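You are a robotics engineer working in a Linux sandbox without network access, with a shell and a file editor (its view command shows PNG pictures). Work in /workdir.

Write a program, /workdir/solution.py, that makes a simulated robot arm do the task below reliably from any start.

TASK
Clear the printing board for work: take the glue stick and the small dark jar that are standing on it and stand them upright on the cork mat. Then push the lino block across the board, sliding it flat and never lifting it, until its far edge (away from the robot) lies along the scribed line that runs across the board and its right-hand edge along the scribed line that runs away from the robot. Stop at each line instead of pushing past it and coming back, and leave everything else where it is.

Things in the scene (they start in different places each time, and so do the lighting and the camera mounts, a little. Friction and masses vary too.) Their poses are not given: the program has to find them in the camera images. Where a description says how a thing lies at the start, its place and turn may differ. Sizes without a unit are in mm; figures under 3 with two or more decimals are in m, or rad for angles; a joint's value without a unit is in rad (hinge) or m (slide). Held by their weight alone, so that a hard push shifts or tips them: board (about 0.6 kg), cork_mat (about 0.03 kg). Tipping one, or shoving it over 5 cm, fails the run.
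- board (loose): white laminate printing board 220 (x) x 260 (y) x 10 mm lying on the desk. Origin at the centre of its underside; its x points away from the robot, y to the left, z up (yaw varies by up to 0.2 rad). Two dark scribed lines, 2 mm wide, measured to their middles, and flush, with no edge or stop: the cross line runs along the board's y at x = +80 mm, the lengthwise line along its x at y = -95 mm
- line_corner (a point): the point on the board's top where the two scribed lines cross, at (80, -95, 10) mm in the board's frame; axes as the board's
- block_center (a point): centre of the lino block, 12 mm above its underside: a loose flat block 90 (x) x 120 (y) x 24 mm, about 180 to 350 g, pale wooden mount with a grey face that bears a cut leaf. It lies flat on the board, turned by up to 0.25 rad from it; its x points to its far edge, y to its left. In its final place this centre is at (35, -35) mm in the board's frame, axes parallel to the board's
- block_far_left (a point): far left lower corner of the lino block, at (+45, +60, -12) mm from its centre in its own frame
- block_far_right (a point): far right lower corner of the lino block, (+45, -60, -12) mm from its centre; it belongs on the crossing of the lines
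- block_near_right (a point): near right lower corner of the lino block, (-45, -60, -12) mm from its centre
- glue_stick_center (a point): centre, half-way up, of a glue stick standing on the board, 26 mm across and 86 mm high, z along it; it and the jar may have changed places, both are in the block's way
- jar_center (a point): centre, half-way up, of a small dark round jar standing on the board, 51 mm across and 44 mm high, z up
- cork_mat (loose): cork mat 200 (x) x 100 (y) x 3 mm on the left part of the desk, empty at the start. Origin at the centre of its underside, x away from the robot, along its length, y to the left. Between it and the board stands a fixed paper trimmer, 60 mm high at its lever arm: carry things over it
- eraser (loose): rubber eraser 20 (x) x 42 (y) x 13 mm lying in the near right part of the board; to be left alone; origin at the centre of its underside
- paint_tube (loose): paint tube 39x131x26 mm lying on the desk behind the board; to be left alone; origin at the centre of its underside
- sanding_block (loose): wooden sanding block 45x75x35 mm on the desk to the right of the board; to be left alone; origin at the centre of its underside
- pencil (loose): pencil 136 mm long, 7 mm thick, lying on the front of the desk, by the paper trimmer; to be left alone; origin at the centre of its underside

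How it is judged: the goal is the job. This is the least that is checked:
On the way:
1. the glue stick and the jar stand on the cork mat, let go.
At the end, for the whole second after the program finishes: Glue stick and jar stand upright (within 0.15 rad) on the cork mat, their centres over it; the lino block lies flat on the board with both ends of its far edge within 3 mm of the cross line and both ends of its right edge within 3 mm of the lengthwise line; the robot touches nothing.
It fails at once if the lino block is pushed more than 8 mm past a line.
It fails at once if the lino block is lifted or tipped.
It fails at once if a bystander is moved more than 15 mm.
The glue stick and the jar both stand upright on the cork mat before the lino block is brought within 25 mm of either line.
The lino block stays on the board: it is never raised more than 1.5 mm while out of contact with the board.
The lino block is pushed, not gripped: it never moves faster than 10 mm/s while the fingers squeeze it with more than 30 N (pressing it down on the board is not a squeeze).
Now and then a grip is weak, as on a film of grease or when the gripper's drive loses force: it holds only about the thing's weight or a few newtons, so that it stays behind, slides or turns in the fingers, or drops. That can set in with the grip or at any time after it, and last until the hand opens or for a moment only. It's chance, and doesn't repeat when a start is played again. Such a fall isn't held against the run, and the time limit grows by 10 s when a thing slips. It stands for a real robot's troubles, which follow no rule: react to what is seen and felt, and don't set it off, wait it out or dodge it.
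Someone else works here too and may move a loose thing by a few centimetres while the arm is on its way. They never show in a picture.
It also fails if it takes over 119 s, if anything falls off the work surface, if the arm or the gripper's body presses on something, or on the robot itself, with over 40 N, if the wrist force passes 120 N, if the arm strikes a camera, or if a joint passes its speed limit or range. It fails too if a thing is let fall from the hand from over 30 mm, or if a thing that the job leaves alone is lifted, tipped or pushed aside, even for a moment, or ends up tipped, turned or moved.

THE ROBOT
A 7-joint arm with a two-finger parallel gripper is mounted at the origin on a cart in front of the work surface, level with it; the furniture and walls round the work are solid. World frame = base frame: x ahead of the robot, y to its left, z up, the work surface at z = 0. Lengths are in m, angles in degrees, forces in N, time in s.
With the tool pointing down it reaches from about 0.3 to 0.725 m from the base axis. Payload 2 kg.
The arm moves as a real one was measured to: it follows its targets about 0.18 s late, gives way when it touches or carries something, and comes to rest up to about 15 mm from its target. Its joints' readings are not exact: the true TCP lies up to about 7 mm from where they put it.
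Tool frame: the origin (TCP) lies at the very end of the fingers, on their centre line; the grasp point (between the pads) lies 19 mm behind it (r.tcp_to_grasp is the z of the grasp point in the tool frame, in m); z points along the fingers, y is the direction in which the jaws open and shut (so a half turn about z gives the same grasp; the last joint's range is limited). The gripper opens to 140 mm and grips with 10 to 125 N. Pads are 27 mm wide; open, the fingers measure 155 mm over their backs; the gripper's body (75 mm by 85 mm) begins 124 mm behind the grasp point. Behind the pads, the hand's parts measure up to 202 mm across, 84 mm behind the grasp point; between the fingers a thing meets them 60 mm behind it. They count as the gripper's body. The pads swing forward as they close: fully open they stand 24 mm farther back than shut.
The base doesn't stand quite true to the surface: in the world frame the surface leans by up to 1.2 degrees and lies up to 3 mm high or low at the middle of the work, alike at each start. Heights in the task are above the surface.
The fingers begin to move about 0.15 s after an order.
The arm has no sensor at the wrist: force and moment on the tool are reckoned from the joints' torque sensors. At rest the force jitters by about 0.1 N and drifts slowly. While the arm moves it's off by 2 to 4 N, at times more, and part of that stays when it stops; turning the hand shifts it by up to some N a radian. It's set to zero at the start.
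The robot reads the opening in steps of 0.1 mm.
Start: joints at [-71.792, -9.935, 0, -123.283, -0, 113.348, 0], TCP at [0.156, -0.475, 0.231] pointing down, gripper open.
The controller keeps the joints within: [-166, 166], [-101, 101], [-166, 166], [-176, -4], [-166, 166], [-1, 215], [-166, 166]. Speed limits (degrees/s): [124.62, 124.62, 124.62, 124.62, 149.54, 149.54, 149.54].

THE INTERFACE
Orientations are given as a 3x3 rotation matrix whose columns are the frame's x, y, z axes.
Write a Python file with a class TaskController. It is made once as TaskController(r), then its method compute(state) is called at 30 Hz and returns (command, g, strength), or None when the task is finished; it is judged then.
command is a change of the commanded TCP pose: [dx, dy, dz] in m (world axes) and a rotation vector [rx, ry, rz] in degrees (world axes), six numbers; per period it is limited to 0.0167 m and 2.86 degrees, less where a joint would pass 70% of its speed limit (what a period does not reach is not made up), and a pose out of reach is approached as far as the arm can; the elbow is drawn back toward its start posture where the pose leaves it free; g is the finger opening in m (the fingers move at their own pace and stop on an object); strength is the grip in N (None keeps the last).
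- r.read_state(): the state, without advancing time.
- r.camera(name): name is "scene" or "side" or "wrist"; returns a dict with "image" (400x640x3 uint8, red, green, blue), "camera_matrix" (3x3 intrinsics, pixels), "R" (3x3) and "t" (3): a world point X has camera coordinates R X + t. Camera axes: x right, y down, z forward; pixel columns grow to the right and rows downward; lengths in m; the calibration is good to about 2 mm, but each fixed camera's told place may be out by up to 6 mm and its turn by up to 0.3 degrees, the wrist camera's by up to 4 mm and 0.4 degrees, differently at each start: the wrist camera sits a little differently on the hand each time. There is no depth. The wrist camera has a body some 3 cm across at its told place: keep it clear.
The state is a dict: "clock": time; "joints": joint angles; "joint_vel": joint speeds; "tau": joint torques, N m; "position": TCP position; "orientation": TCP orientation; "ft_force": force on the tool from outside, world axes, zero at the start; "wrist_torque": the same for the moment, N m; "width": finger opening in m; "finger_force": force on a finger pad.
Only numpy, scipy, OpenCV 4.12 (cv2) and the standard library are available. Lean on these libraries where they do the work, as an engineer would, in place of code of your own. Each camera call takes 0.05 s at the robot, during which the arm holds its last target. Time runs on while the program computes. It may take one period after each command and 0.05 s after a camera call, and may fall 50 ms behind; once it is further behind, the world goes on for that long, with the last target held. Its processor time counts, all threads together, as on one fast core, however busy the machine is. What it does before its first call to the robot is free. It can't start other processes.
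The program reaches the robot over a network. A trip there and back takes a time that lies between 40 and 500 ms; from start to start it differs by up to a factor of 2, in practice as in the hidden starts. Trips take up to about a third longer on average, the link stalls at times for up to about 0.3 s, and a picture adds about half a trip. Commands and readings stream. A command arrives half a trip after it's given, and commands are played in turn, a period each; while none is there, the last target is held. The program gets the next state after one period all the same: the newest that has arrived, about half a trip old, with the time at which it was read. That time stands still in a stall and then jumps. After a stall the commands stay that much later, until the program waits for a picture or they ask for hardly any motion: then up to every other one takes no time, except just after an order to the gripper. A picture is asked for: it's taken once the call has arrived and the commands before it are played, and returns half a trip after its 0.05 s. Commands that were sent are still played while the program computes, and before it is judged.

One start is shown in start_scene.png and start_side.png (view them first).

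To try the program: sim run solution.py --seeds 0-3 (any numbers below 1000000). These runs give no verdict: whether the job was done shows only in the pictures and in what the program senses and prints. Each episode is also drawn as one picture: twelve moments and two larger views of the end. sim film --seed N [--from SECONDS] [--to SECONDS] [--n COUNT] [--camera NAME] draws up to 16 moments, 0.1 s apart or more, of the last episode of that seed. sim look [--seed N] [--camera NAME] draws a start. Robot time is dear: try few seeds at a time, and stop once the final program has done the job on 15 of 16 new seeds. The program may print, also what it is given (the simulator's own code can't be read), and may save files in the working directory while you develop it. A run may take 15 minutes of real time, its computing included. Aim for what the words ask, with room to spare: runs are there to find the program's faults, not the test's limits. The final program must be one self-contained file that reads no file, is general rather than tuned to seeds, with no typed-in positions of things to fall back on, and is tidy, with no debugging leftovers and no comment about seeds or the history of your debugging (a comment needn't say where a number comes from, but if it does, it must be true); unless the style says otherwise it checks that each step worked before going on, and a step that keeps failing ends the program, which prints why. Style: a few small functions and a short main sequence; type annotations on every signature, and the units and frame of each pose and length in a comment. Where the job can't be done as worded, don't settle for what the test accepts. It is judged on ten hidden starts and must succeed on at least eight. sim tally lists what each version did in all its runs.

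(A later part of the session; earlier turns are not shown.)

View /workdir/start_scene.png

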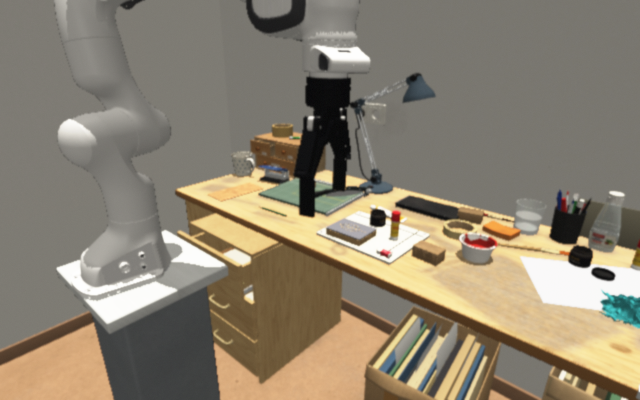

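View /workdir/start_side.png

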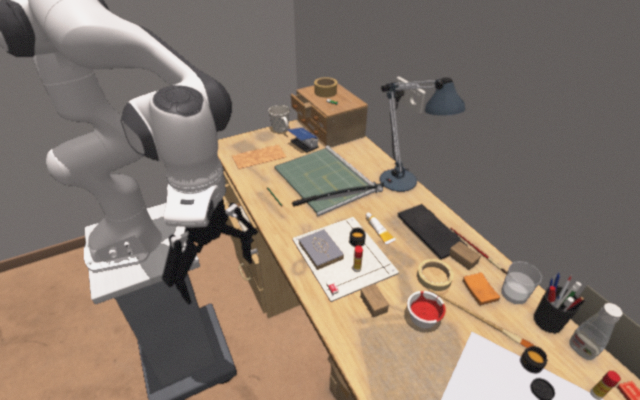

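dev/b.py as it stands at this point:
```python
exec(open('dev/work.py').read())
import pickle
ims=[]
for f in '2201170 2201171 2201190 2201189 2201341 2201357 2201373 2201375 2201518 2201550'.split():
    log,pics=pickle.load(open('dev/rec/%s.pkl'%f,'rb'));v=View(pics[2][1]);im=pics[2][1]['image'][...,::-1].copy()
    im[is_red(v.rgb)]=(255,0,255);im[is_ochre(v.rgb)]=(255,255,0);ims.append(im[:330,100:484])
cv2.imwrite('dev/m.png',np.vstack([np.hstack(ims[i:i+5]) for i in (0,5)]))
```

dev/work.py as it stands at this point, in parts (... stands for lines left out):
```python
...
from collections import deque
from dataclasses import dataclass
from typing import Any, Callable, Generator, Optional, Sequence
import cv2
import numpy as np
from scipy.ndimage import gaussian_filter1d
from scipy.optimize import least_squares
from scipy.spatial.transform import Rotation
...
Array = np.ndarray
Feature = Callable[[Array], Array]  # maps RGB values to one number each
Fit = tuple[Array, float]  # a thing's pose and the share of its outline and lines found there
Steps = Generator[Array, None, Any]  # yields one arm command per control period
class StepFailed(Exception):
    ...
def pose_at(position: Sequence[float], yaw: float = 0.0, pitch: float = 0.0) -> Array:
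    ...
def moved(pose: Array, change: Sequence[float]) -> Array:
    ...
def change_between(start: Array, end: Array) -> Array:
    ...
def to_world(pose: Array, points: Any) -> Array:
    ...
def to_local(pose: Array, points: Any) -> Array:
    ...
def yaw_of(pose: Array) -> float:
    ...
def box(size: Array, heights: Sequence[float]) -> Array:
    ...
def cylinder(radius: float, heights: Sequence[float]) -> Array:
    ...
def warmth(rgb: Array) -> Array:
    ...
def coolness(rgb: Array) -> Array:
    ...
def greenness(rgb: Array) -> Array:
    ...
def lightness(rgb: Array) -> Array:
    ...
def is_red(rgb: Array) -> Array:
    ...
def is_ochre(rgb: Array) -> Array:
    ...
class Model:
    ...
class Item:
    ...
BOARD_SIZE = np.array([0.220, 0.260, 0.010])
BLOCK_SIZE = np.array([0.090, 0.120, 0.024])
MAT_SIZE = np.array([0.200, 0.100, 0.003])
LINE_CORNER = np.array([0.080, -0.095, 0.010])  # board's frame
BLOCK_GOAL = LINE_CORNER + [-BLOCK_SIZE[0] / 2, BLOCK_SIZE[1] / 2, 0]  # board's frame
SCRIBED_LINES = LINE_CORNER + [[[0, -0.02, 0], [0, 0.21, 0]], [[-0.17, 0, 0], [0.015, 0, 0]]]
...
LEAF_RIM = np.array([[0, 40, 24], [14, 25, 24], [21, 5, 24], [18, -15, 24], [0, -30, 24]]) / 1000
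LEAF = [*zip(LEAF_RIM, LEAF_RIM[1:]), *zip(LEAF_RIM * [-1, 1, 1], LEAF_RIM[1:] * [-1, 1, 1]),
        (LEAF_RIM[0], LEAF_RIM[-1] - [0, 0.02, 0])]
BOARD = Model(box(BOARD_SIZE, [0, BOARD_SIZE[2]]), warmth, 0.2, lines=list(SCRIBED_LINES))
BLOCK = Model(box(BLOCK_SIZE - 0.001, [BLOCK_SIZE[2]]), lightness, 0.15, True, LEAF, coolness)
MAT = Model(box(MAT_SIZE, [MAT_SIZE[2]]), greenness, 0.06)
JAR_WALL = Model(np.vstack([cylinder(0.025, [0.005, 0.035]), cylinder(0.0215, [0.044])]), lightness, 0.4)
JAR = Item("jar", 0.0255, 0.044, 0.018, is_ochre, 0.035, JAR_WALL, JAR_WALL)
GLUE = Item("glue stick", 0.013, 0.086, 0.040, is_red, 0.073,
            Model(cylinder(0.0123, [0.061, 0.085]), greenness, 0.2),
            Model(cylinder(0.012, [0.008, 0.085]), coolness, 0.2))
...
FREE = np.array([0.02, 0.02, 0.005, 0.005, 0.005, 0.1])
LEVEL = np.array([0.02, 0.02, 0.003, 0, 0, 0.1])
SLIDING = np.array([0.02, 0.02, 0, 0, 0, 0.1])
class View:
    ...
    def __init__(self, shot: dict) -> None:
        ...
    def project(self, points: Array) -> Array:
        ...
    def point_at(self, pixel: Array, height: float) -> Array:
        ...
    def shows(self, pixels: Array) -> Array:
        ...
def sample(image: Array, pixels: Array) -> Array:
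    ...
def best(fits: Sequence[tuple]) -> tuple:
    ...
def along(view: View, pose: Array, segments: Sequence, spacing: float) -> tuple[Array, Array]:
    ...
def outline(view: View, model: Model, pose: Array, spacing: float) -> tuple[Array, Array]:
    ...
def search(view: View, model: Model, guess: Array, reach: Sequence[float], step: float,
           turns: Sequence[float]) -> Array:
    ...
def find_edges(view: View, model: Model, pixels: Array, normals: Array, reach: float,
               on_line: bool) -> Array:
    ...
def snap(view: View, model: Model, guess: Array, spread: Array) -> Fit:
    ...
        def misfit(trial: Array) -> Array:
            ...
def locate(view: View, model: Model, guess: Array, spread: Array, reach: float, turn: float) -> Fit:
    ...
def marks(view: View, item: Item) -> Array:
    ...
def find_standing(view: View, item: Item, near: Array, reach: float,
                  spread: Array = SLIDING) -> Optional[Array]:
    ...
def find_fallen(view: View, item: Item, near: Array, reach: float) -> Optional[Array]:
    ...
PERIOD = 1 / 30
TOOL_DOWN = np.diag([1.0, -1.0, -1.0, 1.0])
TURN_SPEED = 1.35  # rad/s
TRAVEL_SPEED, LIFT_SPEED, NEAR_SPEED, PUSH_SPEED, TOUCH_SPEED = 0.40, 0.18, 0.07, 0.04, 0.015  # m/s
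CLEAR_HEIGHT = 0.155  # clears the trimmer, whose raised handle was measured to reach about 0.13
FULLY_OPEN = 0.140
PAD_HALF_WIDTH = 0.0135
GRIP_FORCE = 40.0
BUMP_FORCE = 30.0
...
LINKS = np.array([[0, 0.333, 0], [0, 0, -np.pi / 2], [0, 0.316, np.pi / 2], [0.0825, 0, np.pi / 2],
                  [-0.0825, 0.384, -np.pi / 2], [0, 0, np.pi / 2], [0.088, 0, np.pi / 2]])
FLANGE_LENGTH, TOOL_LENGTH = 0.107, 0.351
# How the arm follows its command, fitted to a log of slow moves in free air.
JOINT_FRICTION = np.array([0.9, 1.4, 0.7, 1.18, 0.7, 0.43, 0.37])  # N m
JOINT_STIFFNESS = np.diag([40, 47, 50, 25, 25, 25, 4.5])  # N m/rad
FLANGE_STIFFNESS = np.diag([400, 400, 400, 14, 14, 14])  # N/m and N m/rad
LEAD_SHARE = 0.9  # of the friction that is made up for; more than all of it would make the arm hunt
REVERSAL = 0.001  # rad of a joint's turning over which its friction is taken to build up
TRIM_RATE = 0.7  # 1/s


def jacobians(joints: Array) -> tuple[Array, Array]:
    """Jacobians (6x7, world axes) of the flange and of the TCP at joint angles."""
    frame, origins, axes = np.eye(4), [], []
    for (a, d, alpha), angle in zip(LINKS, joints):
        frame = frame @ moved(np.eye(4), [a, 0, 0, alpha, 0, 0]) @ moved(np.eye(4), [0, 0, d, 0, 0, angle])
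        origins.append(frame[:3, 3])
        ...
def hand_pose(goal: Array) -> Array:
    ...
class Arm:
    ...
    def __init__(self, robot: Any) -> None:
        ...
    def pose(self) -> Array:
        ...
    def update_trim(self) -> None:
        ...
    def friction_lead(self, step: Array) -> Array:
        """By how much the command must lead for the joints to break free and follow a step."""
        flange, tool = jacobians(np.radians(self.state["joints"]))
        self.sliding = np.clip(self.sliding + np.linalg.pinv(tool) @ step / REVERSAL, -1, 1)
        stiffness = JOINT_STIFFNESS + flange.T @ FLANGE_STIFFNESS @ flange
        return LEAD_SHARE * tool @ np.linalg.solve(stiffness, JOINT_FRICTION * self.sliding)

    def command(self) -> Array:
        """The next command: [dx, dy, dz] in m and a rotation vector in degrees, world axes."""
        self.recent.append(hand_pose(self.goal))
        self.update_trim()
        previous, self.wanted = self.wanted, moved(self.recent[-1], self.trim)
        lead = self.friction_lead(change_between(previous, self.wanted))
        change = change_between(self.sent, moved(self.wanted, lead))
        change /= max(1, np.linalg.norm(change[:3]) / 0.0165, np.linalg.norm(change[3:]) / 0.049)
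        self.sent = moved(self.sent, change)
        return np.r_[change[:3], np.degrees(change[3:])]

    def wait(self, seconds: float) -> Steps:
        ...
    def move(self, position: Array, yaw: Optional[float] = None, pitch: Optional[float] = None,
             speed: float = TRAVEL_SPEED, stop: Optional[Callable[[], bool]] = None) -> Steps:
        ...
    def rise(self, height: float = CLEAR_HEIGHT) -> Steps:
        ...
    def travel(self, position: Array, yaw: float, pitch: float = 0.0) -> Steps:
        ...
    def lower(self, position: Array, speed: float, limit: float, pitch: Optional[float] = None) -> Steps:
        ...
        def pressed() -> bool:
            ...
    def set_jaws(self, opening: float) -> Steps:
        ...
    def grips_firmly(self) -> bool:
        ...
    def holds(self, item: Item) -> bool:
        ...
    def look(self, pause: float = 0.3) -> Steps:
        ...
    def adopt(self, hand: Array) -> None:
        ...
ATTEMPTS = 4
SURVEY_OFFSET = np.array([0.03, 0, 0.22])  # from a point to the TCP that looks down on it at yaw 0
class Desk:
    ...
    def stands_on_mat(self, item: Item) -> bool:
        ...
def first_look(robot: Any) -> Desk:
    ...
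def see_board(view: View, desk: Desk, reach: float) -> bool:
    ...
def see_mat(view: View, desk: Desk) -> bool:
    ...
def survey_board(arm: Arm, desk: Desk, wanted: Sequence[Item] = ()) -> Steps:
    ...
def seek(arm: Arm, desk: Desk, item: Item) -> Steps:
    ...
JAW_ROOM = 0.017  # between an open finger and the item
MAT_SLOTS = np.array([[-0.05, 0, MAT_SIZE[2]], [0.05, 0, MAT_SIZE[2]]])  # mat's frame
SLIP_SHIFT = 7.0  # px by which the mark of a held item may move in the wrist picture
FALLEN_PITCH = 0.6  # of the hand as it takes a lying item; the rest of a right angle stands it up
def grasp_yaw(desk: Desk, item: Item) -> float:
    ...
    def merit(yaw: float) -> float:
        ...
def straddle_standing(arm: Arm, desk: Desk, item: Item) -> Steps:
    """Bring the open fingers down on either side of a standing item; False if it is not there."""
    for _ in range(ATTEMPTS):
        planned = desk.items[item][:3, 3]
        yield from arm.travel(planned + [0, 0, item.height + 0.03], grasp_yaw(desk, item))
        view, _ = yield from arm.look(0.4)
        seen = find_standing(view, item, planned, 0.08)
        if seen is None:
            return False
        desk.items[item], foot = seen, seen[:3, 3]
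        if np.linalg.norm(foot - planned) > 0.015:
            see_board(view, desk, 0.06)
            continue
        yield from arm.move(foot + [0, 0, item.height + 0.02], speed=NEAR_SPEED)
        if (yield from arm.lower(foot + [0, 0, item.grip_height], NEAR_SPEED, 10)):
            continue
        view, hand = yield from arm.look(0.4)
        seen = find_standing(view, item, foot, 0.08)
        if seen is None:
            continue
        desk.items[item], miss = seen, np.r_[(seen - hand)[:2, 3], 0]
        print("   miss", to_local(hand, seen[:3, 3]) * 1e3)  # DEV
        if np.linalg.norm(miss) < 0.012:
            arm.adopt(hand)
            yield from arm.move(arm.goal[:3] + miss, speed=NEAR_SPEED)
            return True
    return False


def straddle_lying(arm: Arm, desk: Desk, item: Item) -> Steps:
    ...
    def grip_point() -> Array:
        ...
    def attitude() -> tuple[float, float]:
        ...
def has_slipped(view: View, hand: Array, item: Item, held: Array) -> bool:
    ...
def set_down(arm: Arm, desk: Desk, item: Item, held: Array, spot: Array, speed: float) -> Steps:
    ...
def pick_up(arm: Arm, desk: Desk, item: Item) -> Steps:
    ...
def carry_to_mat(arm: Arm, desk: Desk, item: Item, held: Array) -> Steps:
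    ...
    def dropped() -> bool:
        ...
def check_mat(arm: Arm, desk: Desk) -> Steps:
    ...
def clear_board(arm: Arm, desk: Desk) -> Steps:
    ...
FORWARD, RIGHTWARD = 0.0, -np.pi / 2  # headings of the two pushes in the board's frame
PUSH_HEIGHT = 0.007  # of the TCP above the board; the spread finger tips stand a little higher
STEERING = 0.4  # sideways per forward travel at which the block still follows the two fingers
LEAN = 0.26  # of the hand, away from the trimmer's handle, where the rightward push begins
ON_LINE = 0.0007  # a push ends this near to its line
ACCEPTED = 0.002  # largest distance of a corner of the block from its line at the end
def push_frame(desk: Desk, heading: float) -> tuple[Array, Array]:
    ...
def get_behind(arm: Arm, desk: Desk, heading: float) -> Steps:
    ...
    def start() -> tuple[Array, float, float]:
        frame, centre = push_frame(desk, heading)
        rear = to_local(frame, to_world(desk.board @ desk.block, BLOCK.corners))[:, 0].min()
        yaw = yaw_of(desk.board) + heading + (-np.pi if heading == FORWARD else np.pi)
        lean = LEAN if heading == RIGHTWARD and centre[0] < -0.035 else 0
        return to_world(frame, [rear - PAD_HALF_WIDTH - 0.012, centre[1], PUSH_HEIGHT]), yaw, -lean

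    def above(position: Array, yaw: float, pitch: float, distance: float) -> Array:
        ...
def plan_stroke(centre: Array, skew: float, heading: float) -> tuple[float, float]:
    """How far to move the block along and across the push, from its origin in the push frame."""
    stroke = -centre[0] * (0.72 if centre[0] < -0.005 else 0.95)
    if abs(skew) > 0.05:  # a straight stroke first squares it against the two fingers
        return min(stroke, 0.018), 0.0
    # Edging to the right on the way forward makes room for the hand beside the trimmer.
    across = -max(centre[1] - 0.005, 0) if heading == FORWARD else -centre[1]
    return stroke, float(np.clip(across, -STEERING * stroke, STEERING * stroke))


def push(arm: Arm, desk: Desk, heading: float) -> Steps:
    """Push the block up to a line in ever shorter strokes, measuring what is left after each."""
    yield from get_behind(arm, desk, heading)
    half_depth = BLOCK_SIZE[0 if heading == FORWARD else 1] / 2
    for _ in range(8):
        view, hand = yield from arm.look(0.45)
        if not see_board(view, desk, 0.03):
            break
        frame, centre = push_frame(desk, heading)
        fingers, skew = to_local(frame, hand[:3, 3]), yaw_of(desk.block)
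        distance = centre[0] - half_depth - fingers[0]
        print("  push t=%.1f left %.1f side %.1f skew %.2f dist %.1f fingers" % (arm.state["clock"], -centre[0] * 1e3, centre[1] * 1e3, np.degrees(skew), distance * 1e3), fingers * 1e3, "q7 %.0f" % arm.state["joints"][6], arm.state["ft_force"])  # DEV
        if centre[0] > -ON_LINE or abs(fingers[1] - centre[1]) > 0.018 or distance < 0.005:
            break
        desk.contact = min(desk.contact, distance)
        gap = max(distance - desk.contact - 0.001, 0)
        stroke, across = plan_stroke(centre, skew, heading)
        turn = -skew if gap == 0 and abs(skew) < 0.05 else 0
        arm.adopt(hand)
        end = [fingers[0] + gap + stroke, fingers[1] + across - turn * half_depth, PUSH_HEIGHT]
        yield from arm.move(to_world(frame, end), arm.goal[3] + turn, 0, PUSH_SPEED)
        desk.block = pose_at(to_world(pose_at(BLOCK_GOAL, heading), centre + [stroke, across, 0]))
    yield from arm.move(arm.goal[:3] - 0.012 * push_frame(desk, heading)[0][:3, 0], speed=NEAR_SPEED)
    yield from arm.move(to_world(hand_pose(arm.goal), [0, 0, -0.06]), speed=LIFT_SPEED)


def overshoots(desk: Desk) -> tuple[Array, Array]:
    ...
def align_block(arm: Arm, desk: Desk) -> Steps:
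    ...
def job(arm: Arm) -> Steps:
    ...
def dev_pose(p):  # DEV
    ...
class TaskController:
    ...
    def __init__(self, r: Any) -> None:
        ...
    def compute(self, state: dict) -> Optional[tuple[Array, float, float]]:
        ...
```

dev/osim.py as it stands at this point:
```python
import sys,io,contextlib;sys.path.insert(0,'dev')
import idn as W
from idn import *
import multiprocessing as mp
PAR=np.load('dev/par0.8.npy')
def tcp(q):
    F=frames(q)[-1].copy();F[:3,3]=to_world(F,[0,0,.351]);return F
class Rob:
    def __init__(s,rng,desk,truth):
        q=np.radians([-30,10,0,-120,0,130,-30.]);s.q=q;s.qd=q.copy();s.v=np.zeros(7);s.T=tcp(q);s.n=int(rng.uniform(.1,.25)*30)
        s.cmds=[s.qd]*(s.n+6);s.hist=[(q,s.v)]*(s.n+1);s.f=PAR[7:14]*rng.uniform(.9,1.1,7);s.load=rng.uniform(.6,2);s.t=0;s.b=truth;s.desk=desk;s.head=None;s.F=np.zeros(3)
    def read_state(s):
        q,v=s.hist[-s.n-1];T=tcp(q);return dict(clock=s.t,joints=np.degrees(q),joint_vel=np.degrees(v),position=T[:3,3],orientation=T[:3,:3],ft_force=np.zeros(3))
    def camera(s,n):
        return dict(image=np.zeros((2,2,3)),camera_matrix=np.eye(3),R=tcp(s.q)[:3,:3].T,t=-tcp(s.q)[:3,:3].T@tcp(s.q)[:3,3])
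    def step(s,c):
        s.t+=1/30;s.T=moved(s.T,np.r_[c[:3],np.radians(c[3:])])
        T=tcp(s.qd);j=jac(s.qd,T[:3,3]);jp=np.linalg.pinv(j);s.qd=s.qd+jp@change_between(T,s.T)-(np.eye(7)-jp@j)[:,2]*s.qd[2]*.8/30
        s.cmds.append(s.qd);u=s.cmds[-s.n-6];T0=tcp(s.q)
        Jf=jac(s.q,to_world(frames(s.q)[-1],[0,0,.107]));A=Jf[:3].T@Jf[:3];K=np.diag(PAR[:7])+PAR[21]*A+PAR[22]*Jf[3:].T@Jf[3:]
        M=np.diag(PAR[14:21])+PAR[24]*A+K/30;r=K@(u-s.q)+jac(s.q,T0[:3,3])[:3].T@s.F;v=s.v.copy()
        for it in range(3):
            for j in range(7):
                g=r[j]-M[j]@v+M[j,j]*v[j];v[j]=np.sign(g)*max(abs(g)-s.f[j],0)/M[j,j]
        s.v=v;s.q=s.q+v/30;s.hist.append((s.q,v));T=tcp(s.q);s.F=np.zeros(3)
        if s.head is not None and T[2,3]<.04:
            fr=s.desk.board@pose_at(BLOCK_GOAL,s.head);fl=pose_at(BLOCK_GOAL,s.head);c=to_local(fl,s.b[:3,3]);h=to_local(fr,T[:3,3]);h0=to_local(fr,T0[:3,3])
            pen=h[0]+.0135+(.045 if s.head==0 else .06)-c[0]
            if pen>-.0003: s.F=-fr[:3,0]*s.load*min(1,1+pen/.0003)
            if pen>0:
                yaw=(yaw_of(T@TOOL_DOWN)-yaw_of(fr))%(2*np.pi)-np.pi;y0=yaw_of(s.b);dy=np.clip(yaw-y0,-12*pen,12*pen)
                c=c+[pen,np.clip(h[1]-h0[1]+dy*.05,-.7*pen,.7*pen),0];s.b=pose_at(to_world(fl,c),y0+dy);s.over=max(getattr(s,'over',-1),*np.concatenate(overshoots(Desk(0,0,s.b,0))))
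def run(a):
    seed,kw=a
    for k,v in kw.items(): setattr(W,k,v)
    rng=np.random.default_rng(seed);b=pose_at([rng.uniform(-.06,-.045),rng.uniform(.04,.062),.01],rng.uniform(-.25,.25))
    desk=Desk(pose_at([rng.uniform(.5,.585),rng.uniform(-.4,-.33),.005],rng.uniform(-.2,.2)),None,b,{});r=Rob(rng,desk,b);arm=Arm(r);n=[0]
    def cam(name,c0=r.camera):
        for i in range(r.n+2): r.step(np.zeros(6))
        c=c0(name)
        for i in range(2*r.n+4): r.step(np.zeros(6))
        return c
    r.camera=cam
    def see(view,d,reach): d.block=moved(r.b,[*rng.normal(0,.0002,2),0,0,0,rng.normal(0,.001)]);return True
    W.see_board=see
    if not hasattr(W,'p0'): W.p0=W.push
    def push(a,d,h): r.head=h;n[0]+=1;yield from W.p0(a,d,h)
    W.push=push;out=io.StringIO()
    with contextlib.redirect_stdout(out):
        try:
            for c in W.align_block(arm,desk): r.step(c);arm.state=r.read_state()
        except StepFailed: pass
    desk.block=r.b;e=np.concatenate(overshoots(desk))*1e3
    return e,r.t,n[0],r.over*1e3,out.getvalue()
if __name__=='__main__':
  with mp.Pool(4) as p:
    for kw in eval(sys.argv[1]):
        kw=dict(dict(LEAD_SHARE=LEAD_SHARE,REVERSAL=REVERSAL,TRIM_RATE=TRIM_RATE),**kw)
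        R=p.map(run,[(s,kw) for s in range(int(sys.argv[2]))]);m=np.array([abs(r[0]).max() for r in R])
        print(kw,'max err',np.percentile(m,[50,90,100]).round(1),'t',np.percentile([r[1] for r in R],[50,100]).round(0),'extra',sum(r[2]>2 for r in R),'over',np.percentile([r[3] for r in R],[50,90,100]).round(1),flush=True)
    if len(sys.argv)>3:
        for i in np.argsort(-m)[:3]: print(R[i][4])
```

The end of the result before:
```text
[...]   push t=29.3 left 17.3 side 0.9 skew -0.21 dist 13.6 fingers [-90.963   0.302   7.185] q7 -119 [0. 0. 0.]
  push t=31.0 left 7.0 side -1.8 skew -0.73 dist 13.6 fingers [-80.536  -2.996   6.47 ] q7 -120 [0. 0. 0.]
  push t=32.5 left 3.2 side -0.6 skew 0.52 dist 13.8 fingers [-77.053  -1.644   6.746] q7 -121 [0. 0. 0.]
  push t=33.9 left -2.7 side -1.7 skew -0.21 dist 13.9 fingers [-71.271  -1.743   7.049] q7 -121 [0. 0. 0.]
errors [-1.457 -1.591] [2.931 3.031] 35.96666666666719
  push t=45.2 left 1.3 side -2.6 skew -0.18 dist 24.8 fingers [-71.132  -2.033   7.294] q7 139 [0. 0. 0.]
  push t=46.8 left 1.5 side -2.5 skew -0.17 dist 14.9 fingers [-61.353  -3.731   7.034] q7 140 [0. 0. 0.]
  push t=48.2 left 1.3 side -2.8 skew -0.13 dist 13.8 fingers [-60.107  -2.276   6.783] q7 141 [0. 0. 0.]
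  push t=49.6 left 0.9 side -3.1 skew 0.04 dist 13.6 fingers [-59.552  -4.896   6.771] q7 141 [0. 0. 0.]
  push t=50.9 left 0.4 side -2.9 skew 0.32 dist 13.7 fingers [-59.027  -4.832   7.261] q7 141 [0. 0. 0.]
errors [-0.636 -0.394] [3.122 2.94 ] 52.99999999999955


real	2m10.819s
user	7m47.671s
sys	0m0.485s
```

```bash
cd /workdir; python3 - <<'E'
s=open('dev/work.py').read()
def rep(a,b):
    global s
    assert s.count(a)==1,(s.count(a),a)
    s=s.replace(a,b)
rep("arm.look(0.45)","arm.look(PAUSE)")
rep("TRIM_RATE = 0.7  # 1/s\n","TRIM_RATE = 0.7  # 1/s\nPAUSE=.8;NULL=0;FINE=0;BACK=NEAR_SPEED;SHARE=.72;FSH=.95;FST=.4;FREEZE=0;TURN=1\n")
rep('''        self.sliding = np.clip(self.sliding + np.linalg.pinv(tool) @ step / REVERSAL, -1, 1)
''','''        inverse = np.linalg.pinv(tool)
        self.elbow = getattr(self, "elbow", 0)
        turn = inverse @ step - NULL * PERIOD * (np.eye(7) - inverse @ tool)[:, 2] * self.elbow
        self.elbow += turn[2]
        self.sliding = np.clip(self.sliding + turn / REVERSAL, -1, 1)
''')
rep("        self.update_trim()\n","        if not getattr(self,'frozen',0): self.update_trim()\n")
rep("(0.72 if centre[0] < -0.005 else 0.95)","(SHARE if centre[0] < -0.005 else FSH)")
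rep("    return stroke, float(np.clip(across, -STEERING * stroke, STEERING * stroke))","    k=STEERING if -centre[0]>FINE else FST\n    return stroke, float(np.clip(across, -k * stroke, k * stroke))")
rep("        arm.adopt(hand)\n        end","        turn*=TURN if -centre[0]<FINE else 1\n        arm.frozen=-centre[0]<FREEZE\n        arm.adopt(hand)\n        end")
rep("push_frame(desk, heading)[0][:3, 0], speed=NEAR_SPEED)","push_frame(desk, heading)[0][:3, 0], speed=BACK)\n    arm.frozen=0")
open('dev/work.py','w').write(s)
s=open('dev/osim.py').read()
s=s.replace("dict(LEAD_SHARE=LEAD_SHARE,REVERSAL=REVERSAL,TRIM_RATE=TRIM_RATE)","{k:globals()[k] for k in 'LEAD_SHARE REVERSAL TRIM_RATE PAUSE NULL FINE BACK SHARE FSH FST FREEZE TURN'.split()}").replace("for kw in eval(sys.argv[1]):","for k0 in eval(sys.argv[1]):").replace(",**kw)",",**k0)").replace("print(kw,","print(k0,")
open('dev/osim.py','w').write(s)
E
time OMP_NUM_THREADS=1 python3 dev/osim.py "[{},dict(NULL=.8),dict(FREEZE=.015),dict(FREEZE=1),dict(FREEZE=1,NULL=.8),dict(FREEZE=1,NULL=.8,LEAD_SHARE=1),dict(FREEZE=.015,NULL=.8,FINE=.005,FST=0,TURN=0),dict(FREEZE=1,NULL=.8,LEAD_SHARE=1,REVERSAL=.0003),dict(FREEZE=1,NULL=.8,LEAD_SHARE=1,FINE=.005,FST=0,TURN=0)]" 24 v
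```

```text
{} max err [1.4 1.8 2.2] t [51. 77.] extra 12 over [2.2 4.  4.3]
{'NULL': 0.8} max err [1.1 1.8 2. ] t [44. 65.] extra 5 over [2.2 3.7 4.3]
{'FREEZE': 0.015} max err [1.3 2.  2.7] t [43. 64.] extra 6 over [2.2 4.1 5.5]
{'FREEZE': 1} max err [1.1 2.  2.5] t [44. 61.] extra 3 over [2.7 4.  4.8]
{'FREEZE': 1, 'NULL': 0.8} max err [0.8 1.7 2.3] t [43. 62.] extra 2 over [2.6 4.1 4.2]
{'FREEZE': 1, 'NULL': 0.8, 'LEAD_SHARE': 1} max err [0.9 1.5 3.8] t [43. 63.] extra 1 over [2.6 3.9 4.5]
{'FREEZE': 0.015, 'NULL': 0.8, 'FINE': 0.005, 'FST': 0, 'TURN': 0} max err [0.8 1.6 2.8] t [45. 64.] extra 8 over [2.4 3.6 3.8]
{'FREEZE': 1, 'NULL': 0.8, 'LEAD_SHARE': 1, 'REVERSAL': 0.0003} max err [1.1 2.1 2.5] t [43. 47.] extra 0 over [3.  3.9 4.7]
{'FREEZE': 1, 'NULL': 0.8, 'LEAD_SHARE': 1, 'FINE': 0.005, 'FST': 0, 'TURN': 0} max err [1.1 1.9 4.2] t [43. 63.] extra 1 over [2.7 4.1 4.9]
errors [-83.386 -82.467] [-92.432 -93.121] 0
  push t=7.7 left 83.1 side 92.7 skew 0.40 dist 26.3 fingers [-154.345   93.013    6.451] q7 143 [0. 0. 0.]
  push t=11.1 left 36.7 side 71.6 skew -0.00 dist 13.6 fingers [-95.297  68.63    5.204] q7 145 [0. 0. 0.]
  push t=13.5 left 10.3 side 61.2 skew -0.04 dist 13.6 fingers [-68.898  57.973   5.242] q7 146 [0. 0. 0.]
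  push t=15.4 left 3.0 side 57.8 skew 0.04 dist 13.5 fingers [-61.452  54.945   5.254] q7 146 [0. 0. 0.]
  push t=17.2 left 0.5 side 57.8 skew 0.02 dist 13.2 fingers [-58.711  54.754   5.255] q7 146 [0. 0. 0.]
errors [0.481 0.452] [-57.119 -57.097] 19.233333333333448
  push t=28.7 left 57.6 side 0.3 skew 0.05 dist 24.5 fingers [-142.055    0.181    6.768] q7 -127 [0. 0. 0.]
  push t=31.7 left 18.1 side 1.5 skew 0.36 dist 13.7 fingers [-91.72   -0.67    6.557] q7 -120 [0. 0. 0.]
  push t=33.7 left 7.6 side -1.1 skew -0.50 dist 13.5 fingers [-81.122  -3.271   5.427] q7 -120 [0. 0. 0.]
  push t=35.5 left 3.2 side 0.2 skew 0.38 dist 13.6 fingers [-76.797  -2.05    5.369] q7 -121 [0. 0. 0.]
  push t=37.3 left 0.7 side -0.0 skew 0.28 dist 13.4 fingers [-74.077  -1.825   5.339] q7 -121 [0. 0. 0.]
  push t=39.0 left -4.0 side -0.8 skew 0.55 dist 13.7 fingers [-69.703  -2.53    6.131] q7 -121 [0. 0. 0.]
errors [-1.135 -0.087] [3.721 2.935] 41.0666666666669

errors [-96.173 -90.086] [-83.779 -88.344] 0
  push t=7.5 left 93.1 side 86.1 skew 2.86 dist 28.4 fingers [-166.506   86.419    6.953] q7 125 [0. 0. 0.]
  push t=11.0 left 35.9 side 62.9 skew 0.08 dist 13.2 fingers [-94.088  58.537   6.841] q7 130 [0. 0. 0.]
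  push t=13.3 left 10.0 side 53.7 skew 0.01 dist 13.1 fingers [-68.136  48.359   6.829] q7 131 [0. 0. 0.]
  push t=15.0 left 3.4 side 50.7 skew -0.16 dist 13.3 fingers [-61.717  44.74    6.811] q7 132 [0. 0. 0.]
  push t=16.7 left -0.1 side 50.9 skew -0.29 dist 13.7 fingers [-58.624  44.561   6.811] q7 132 [0. 0. 0.]
errors [ 0.231 -0.32 ] [-51.335 -50.922] 18.666666666666753
  push t=28.0 left 51.1 side -0.3 skew -0.23 dist 24.6 fingers [-135.619    0.681    5.472] q7 -140 [0. 0. 0.]
  push t=30.8 left 16.3 side -0.4 skew 0.10 dist 13.9 fingers [-90.196   0.737   5.308] q7 -132 [0. 0. 0.]
  push t=32.6 left 4.0 side -2.6 skew -0.13 dist 13.8 fingers [-77.883  -0.444   5.936] q7 -133 [0. 0. 0.]
  push t=34.3 left 1.3 side -1.8 skew 0.14 dist 13.6 fingers [-74.916   0.357   5.906] q7 -133 [0. 0. 0.]
  push t=35.9 left 0.3 side -1.8 skew 0.10 dist 13.4 fingers [-73.67    0.323   5.881] q7 -134 [0. 0. 0.]
errors [-1.79 -1.54] [0.338 0.15 ] 37.86666666666708

errors [-91.075 -71.456] [-73.019 -87.733] 0
  push t=8.0 left 80.7 side 79.7 skew 9.35 dist 34.6 fingers [-160.299   80.333    6.508] q7 151 [0. 0. 0.]
  push t=10.7 left 73.3 side 74.2 skew 4.20 dist 13.4 fingers [-131.662   80.791    6.194] q7 152 [0. 0. 0.]
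  push t=13.0 left 58.4 side 69.4 skew 0.16 dist 13.5 fingers [-116.895   79.634    5.045] q7 153 [0. 0. 0.]
  push t=16.0 left 16.5 side 52.0 skew -0.08 dist 13.7 fingers [-75.237  61.929   5.118] q7 154 [0. 0. 0.]
  push t=18.2 left 5.0 side 46.2 skew -0.06 dist 13.5 fingers [-63.508  56.657   5.131] q7 154 [0. 0. 0.]
  push t=20.2 left 1.4 side 45.1 skew 0.03 dist 13.5 fingers [-59.864  55.126   5.117] q7 154 [0. 0. 0.]
  push t=22.1 left -0.1 side 45.3 skew 0.05 dist 13.5 fingers [-58.475  55.234   5.118] q7 154 [0. 0. 0.]
errors [1.205 1.026] [-44.417 -44.283] 24.3333333333337
  push t=34.3 left 44.5 side 1.4 skew -0.12 dist 24.2 fingers [-128.706    3.352    5.875] q7 -122 [0. 0. 0.]
  push t=37.2 left 14.7 side 2.2 skew 0.27 dist 13.7 fingers [-88.454   1.312   5.685] q7 -113 [0. 0. 0.]
  push t=39.4 left 6.9 side -1.5 skew -0.25 dist 13.6 fingers [-80.484  -1.831   5.2  ] q7 -113 [0. 0. 0.]
  push t=41.4 left -1.5 side -1.6 skew 0.09 dist 14.1 fingers [-72.667  -0.983   5.659] q7 -113 [0. 0. 0.]
errors [-1.968 -1.701] [1.073 0.873] 43.63333333333342


real	2m42.704s
user	9m49.832s
sys	0m0.508s
```

```bash
cd /workdir; python3 - <<'E'
s=open('dev/work.py').read()
def rep(a,b):
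    global s
    assert s.count(a)==1,(s.count(a),a)
    s=s.replace(a,b)
rep("PAUSE=.8;NULL=0;FINE=0;BACK=NEAR_SPEED;SHARE=.72;FSH=.95;FST=.4;FREEZE=0;TURN=1","PAUSE=.8;NULL=.8;FINE=0;BACK=NEAR_SPEED;SHARE=.72;FSH=.95;FST=.4;FREEZE=1;TURN=1;HOLD=0;LEANAT=.07;LOCK=0")
rep("        self.sliding = np.clip(self.sliding + turn / REVERSAL, -1, 1)","        if LOCK: turn=np.insert(np.linalg.solve(np.delete(tool,2,1),step),2,0);turn[2]=turn[0]*(LOCK-1)\n        if not getattr(self,'hold',0): self.sliding = np.clip(self.sliding + turn / REVERSAL, -1, 1)*([1,1,0,1,1,1,1] if LOCK==1 else 1)")
rep("        arm.frozen=-centre[0]<FREEZE\n","        arm.frozen=-centre[0]<FREEZE;arm.hold=-centre[0]<HOLD and gap==0\n")
rep("    arm.frozen=0","    arm.frozen=0;arm.hold=0")
rep("centre[0] < -0.035","centre[0] < -LEANAT")
open('dev/work.py','w').write(s)
s=open('dev/osim.py').read()
s=s.replace("FREEZE TURN'","FREEZE TURN HOLD LEANAT LOCK'").replace("s.over=max(getattr(s,'over',-1),*np.concatenate(overshoots(Desk(0,0,s.b,0))))","s.over=max(getattr(s,'over',-1),*np.concatenate(overshoots(Desk(0,0,s.b,0))))")
open('dev/osim.py','w').write(s)
E
time OMP_NUM_THREADS=1 python3 dev/osim.py "[{},dict(HOLD=.006),dict(HOLD=.025),dict(HOLD=.006,FREEZE=.006),dict(HOLD=.006,LOCK=1),dict(HOLD=.006,LOCK=2),dict(HOLD=.025,FREEZE=.006,LOCK=2),dict(HOLD=.006,LEAD_SHARE=1,REVERSAL=.0005),dict(HOLD=.006,LEAD_SHARE=1)]" 24 v
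```

```text
{} max err [0.4 0.7 2.3] t [44. 47.] extra 0 over [1.6 2.2 2.4]
{'HOLD': 0.006} max err [0.3 0.6 2.6] t [44. 65.] extra 1 over [1.5 2.2 2.6]
{'HOLD': 0.025} max err [0.3 0.5 1.8] t [44. 65.] extra 2 over [1.4 2.3 2.6]
{'HOLD': 0.006, 'FREEZE': 0.006} max err [0.5 0.9 1.4] t [46. 64.] extra 2 over [1.8 3.2 3.5]
{'HOLD': 0.006, 'LOCK': 1} max err [0.3 0.8 1.6] t [43. 60.] extra 2 over [1.3 1.7 2.8]
{'HOLD': 0.006, 'LOCK': 2} max err [0.3 0.6 1.5] t [43. 60.] extra 3 over [0.9 1.7 1.9]
{'HOLD': 0.025, 'FREEZE': 0.006, 'LOCK': 2} max err [0.6 1.5 5.1] t [45. 66.] extra 2 over [2.6 4.6 5.6]
{'HOLD': 0.006, 'LEAD_SHARE': 1, 'REVERSAL': 0.0005} max err [0.4 0.6 0.7] t [45. 49.] extra 0 over [1.2 1.6 2.3]
{'HOLD': 0.006, 'LEAD_SHARE': 1} max err [0.3 0.6 2.1] t [44. 48.] extra 0 over [1.4 2.1 2.2]
errors [ -82.497 -101.062] [-103.513  -89.589] 0
  push t=8.0 left 91.2 side 96.0 skew -8.86 dist 33.5 fingers [-169.713   96.373    6.965] q7 149 [0. 0. 0.]
  push t=10.6 left 83.6 side 99.0 skew -3.60 dist 13.4 fingers [-142.026   96.684    6.426] q7 150 [0. 0. 0.]
  push t=12.9 left 65.8 side 101.5 skew 0.12 dist 13.4 fingers [-124.215   96.351    6.444] q7 151 [0. 0. 0.]
  push t=16.1 left 18.6 side 82.4 skew -0.15 dist 13.4 fingers [-76.951  77.161   6.474] q7 152 [0. 0. 0.]
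  push t=18.3 left 5.2 side 76.1 skew -0.01 dist 13.7 fingers [-63.863  71.044   6.485] q7 152 [0. 0. 0.]
  push t=20.3 left 2.0 side 74.4 skew 0.02 dist 13.3 fingers [-60.289  69.168   6.482] q7 152 [0. 0. 0.]
  push t=22.3 left -0.3 side 73.6 skew 0.07 dist 13.6 fingers [-58.28   68.574   6.481] q7 152 [0. 0. 0.]
errors [0.602 0.659] [-73.808 -73.851] 24.53333333333371
  push t=34.4 left 73.7 side 0.4 skew -0.05 dist 23.9 fingers [-157.608    2.156    5.742] q7 -123 [0. 0. 0.]
  push t=37.9 left 25.2 side -0.7 skew 0.11 dist 13.4 fingers [-98.563   2.429   5.35 ] q7 -115 [0. 0. 0.]
  push t=40.2 left 6.9 side -1.0 skew -0.04 dist 13.5 fingers [-80.356   2.94    6.419] q7 -116 [0. 0. 0.]
  push t=42.2 left 1.6 side -0.5 skew 0.15 dist 13.2 fingers [-74.784   3.663   6.357] q7 -116 [0. 0. 0.]
  push t=44.2 left 0.1 side -0.0 skew 0.16 dist 13.3 fingers [-73.361   4.277   6.391] q7 -116 [0. 0. 0.]
errors [-0.802 -0.606] [2.087 1.94 ] 46.43333333333326

errors [-77.414 -98.652] [-104.822  -88.893] 0
  push t=7.9 left 87.5 side 95.9 skew -10.19 dist 35.4 fingers [-167.832   96.214    6.805] q7 147 [0. 0. 0.]
  push t=10.6 left 80.2 side 99.0 skew -5.20 dist 13.4 fingers [-138.65    96.138    6.173] q7 148 [0. 0. 0.]
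  push t=12.9 left 62.7 side 102.7 skew 0.12 dist 13.0 fingers [-120.631   96.158    6.17 ] q7 149 [0. 0. 0.]
  push t=16.0 left 17.1 side 85.0 skew 0.01 dist 13.4 fingers [-75.484  78.161   6.194] q7 150 [0. 0. 0.]
  push t=18.2 left 4.5 side 79.2 skew -0.13 dist 13.9 fingers [-63.464  72.702   6.206] q7 150 [0. 0. 0.]
  push t=20.2 left 0.4 side 77.4 skew -0.06 dist 13.9 fingers [-59.304  70.554   6.206] q7 150 [0. 0. 0.]
errors [-0.31  -0.596] [-76.743 -76.528] 22.466666666666942
  push t=32.4 left 76.8 side -0.4 skew -0.15 dist 24.8 fingers [-161.624    0.199    6.209] q7 -122 [0. 0. 0.]
  push t=35.9 left 25.2 side -0.5 skew 0.33 dist 13.5 fingers [-98.728   0.41    5.942] q7 -117 [0. 0. 0.]
  push t=38.3 left 7.7 side -1.9 skew -0.24 dist 13.5 fingers [-81.134   0.382   5.979] q7 -118 [0. 0. 0.]
  push t=40.3 left 2.0 side -0.9 skew 0.08 dist 13.4 fingers [-75.342   1.883   5.928] q7 -118 [0. 0. 0.]
  push t=42.2 left -0.3 side 0.1 skew 0.11 dist 13.8 fingers [-73.485   2.71    5.933] q7 -118 [0. 0. 0.]
errors [-0.907 -0.677] [2.186 2.013] 44.500000000000036

errors [ -72.975 -100.276] [-92.746 -72.271] 0
  push t=7.7 left 85.4 side 81.1 skew -13.16 dist 37.8 fingers [-168.151   81.22     6.626] q7 129 [0. 0. 0.]
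  push t=10.3 left 78.0 side 83.3 skew -8.22 dist 13.9 fingers [-136.95    81.185    6.381] q7 132 [0. 0. 0.]
  push t=12.5 left 62.8 side 90.1 skew 0.08 dist 13.7 fingers [-121.432   80.324    5.665] q7 134 [0. 0. 0.]
  push t=15.5 left 17.8 side 72.8 skew 0.03 dist 13.3 fingers [-76.144  62.361   5.663] q7 136 [0. 0. 0.]
  push t=17.7 left 5.6 side 67.8 skew -0.25 dist 13.3 fingers [-63.909  56.545   5.644] q7 137 [0. 0. 0.]
  push t=19.6 left 1.4 side 66.1 skew -0.09 dist 13.7 fingers [-60.066  54.527   5.645] q7 137 [0. 0. 0.]
  push t=21.4 left 0.1 side 65.7 skew 0.02 dist 13.4 fingers [-58.491  54.236   5.64 ] q7 137 [0. 0. 0.]
errors [0.6   0.533] [-65.437 -65.387] 23.566666666666997
  push t=33.3 left 66.0 side 0.2 skew -0.01 dist 24.7 fingers [-150.656    0.449    7.161] q7 -122 [0. 0. 0.]
  push t=36.5 left 25.3 side 1.8 skew -0.11 dist 13.2 fingers [-98.54    0.64    6.182] q7 -127 [0. 0. 0.]
  push t=38.8 left 7.0 side -0.9 skew 0.02 dist 13.5 fingers [-80.453  -1.141   6.157] q7 -129 [0. 0. 0.]
  push t=40.7 left 2.6 side 0.1 skew 0.14 dist 13.5 fingers [-76.118   0.406   6.139] q7 -129 [0. 0. 0.]
  push t=42.5 left 0.2 side 0.8 skew -0.02 dist 13.8 fingers [-74.061   0.874   6.132] q7 -129 [0. 0. 0.]
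errors [0.391 0.618] [-0.101 -0.271] 44.66666666666669


real	2m55.896s
user	10m24.174s
sys	0m0.585s
```

```bash
cd /workdir; python3 - <<'E'
s=open('dev/work.py').read()
def rep(a,b):
    global s
    assert s.count(a)==1,(s.count(a),a)
    s=s.replace(a,b)
rep("min(stroke, 0.018)","min(stroke, 0.012 + 0.08 * abs(skew))")
rep("[rear - PAD_HALF_WIDTH - 0.012, centre[1], PUSH_HEIGHT]","[rear - PAD_HALF_WIDTH - 0.012, centre[1] - 0.04 * yaw_of(desk.block), PUSH_HEIGHT]")
rep("LOCK=0","LOCK=2")
open('dev/work.py','w').write(s)
E
time OMP_NUM_THREADS=1 python3 dev/osim.py "[{},dict(LEAD_SHARE=1,REVERSAL=.0005),dict(LEAD_SHARE=1,REVERSAL=.0005,HOLD=.006),dict(LEAD_SHARE=.95,REVERSAL=.0005,HOLD=.006,BACK=.02),dict(LEAD_SHARE=1,REVERSAL=.0005,HOLD=.006,PAUSE=.6),dict(LEAD_SHARE=1,REVERSAL=.0005,HOLD=.006,LOCK=0),dict(LEAD_SHARE=1,REVERSAL=.0005,HOLD=.006,LEANAT=.03),dict(LEAD_SHARE=1,REVERSAL=.0005,HOLD=.006,LEANAT=.03,LOCK=0),dict(LEAD_SHARE=1,REVERSAL=.0005,HOLD=.006,SHARE=.8,PAUSE=.7)]" 32
```

```text
{} max err [0.3 0.6 2.5] t [43. 62.] extra 3 over [1.1 2.1 2.9]
{'LEAD_SHARE': 1, 'REVERSAL': 0.0005} max err [0.4 1.1 6.3] t [42. 72.] extra 3 over [1.1 2.1 6.3]
{'LEAD_SHARE': 1, 'REVERSAL': 0.0005, 'HOLD': 0.006} max err [0.4 0.7 6.3] t [42. 72.] extra 3 over [0.7 1.7 6.3]
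{'LEAD_SHARE': 0.95, 'REVERSAL': 0.0005, 'HOLD': 0.006, 'BACK': 0.02} max err [0.4 0.7 2.1] t [43. 63.] extra 3 over [0.8 1.3 2.7]
{'LEAD_SHARE': 1, 'REVERSAL': 0.0005, 'HOLD': 0.006, 'PAUSE': 0.6} max err [0.4 0.6 3. ] t [40. 60.] extra 3 over [0.7 1.2 3. ]
{'LEAD_SHARE': 1, 'REVERSAL': 0.0005, 'HOLD': 0.006, 'LOCK': 0} max err [0.3 0.7 1. ] t [44. 49.] extra 0 over [1.2 1.8 2.3]
{'LEAD_SHARE': 1, 'REVERSAL': 0.0005, 'HOLD': 0.006, 'LEANAT': 0.03} max err [2.  3.8 6.3] t [54. 72.] extra 22 over [2.5 4.1 6.3]
{'LEAD_SHARE': 1, 'REVERSAL': 0.0005, 'HOLD': 0.006, 'LEANAT': 0.03, 'LOCK': 0} max err [0.9 3.8 4.1] t [43. 70.] extra 4 over [1.8 4.1 4.3]
{'LEAD_SHARE': 1, 'REVERSAL': 0.0005, 'HOLD': 0.006, 'SHARE': 0.8, 'PAUSE': 0.7} max err [0.3 0.9 1.5] t [39. 55.] extra 3 over [0.7 1.5 2.6]

real	3m44.332s
user	13m37.400s
sys	0m0.718s
```

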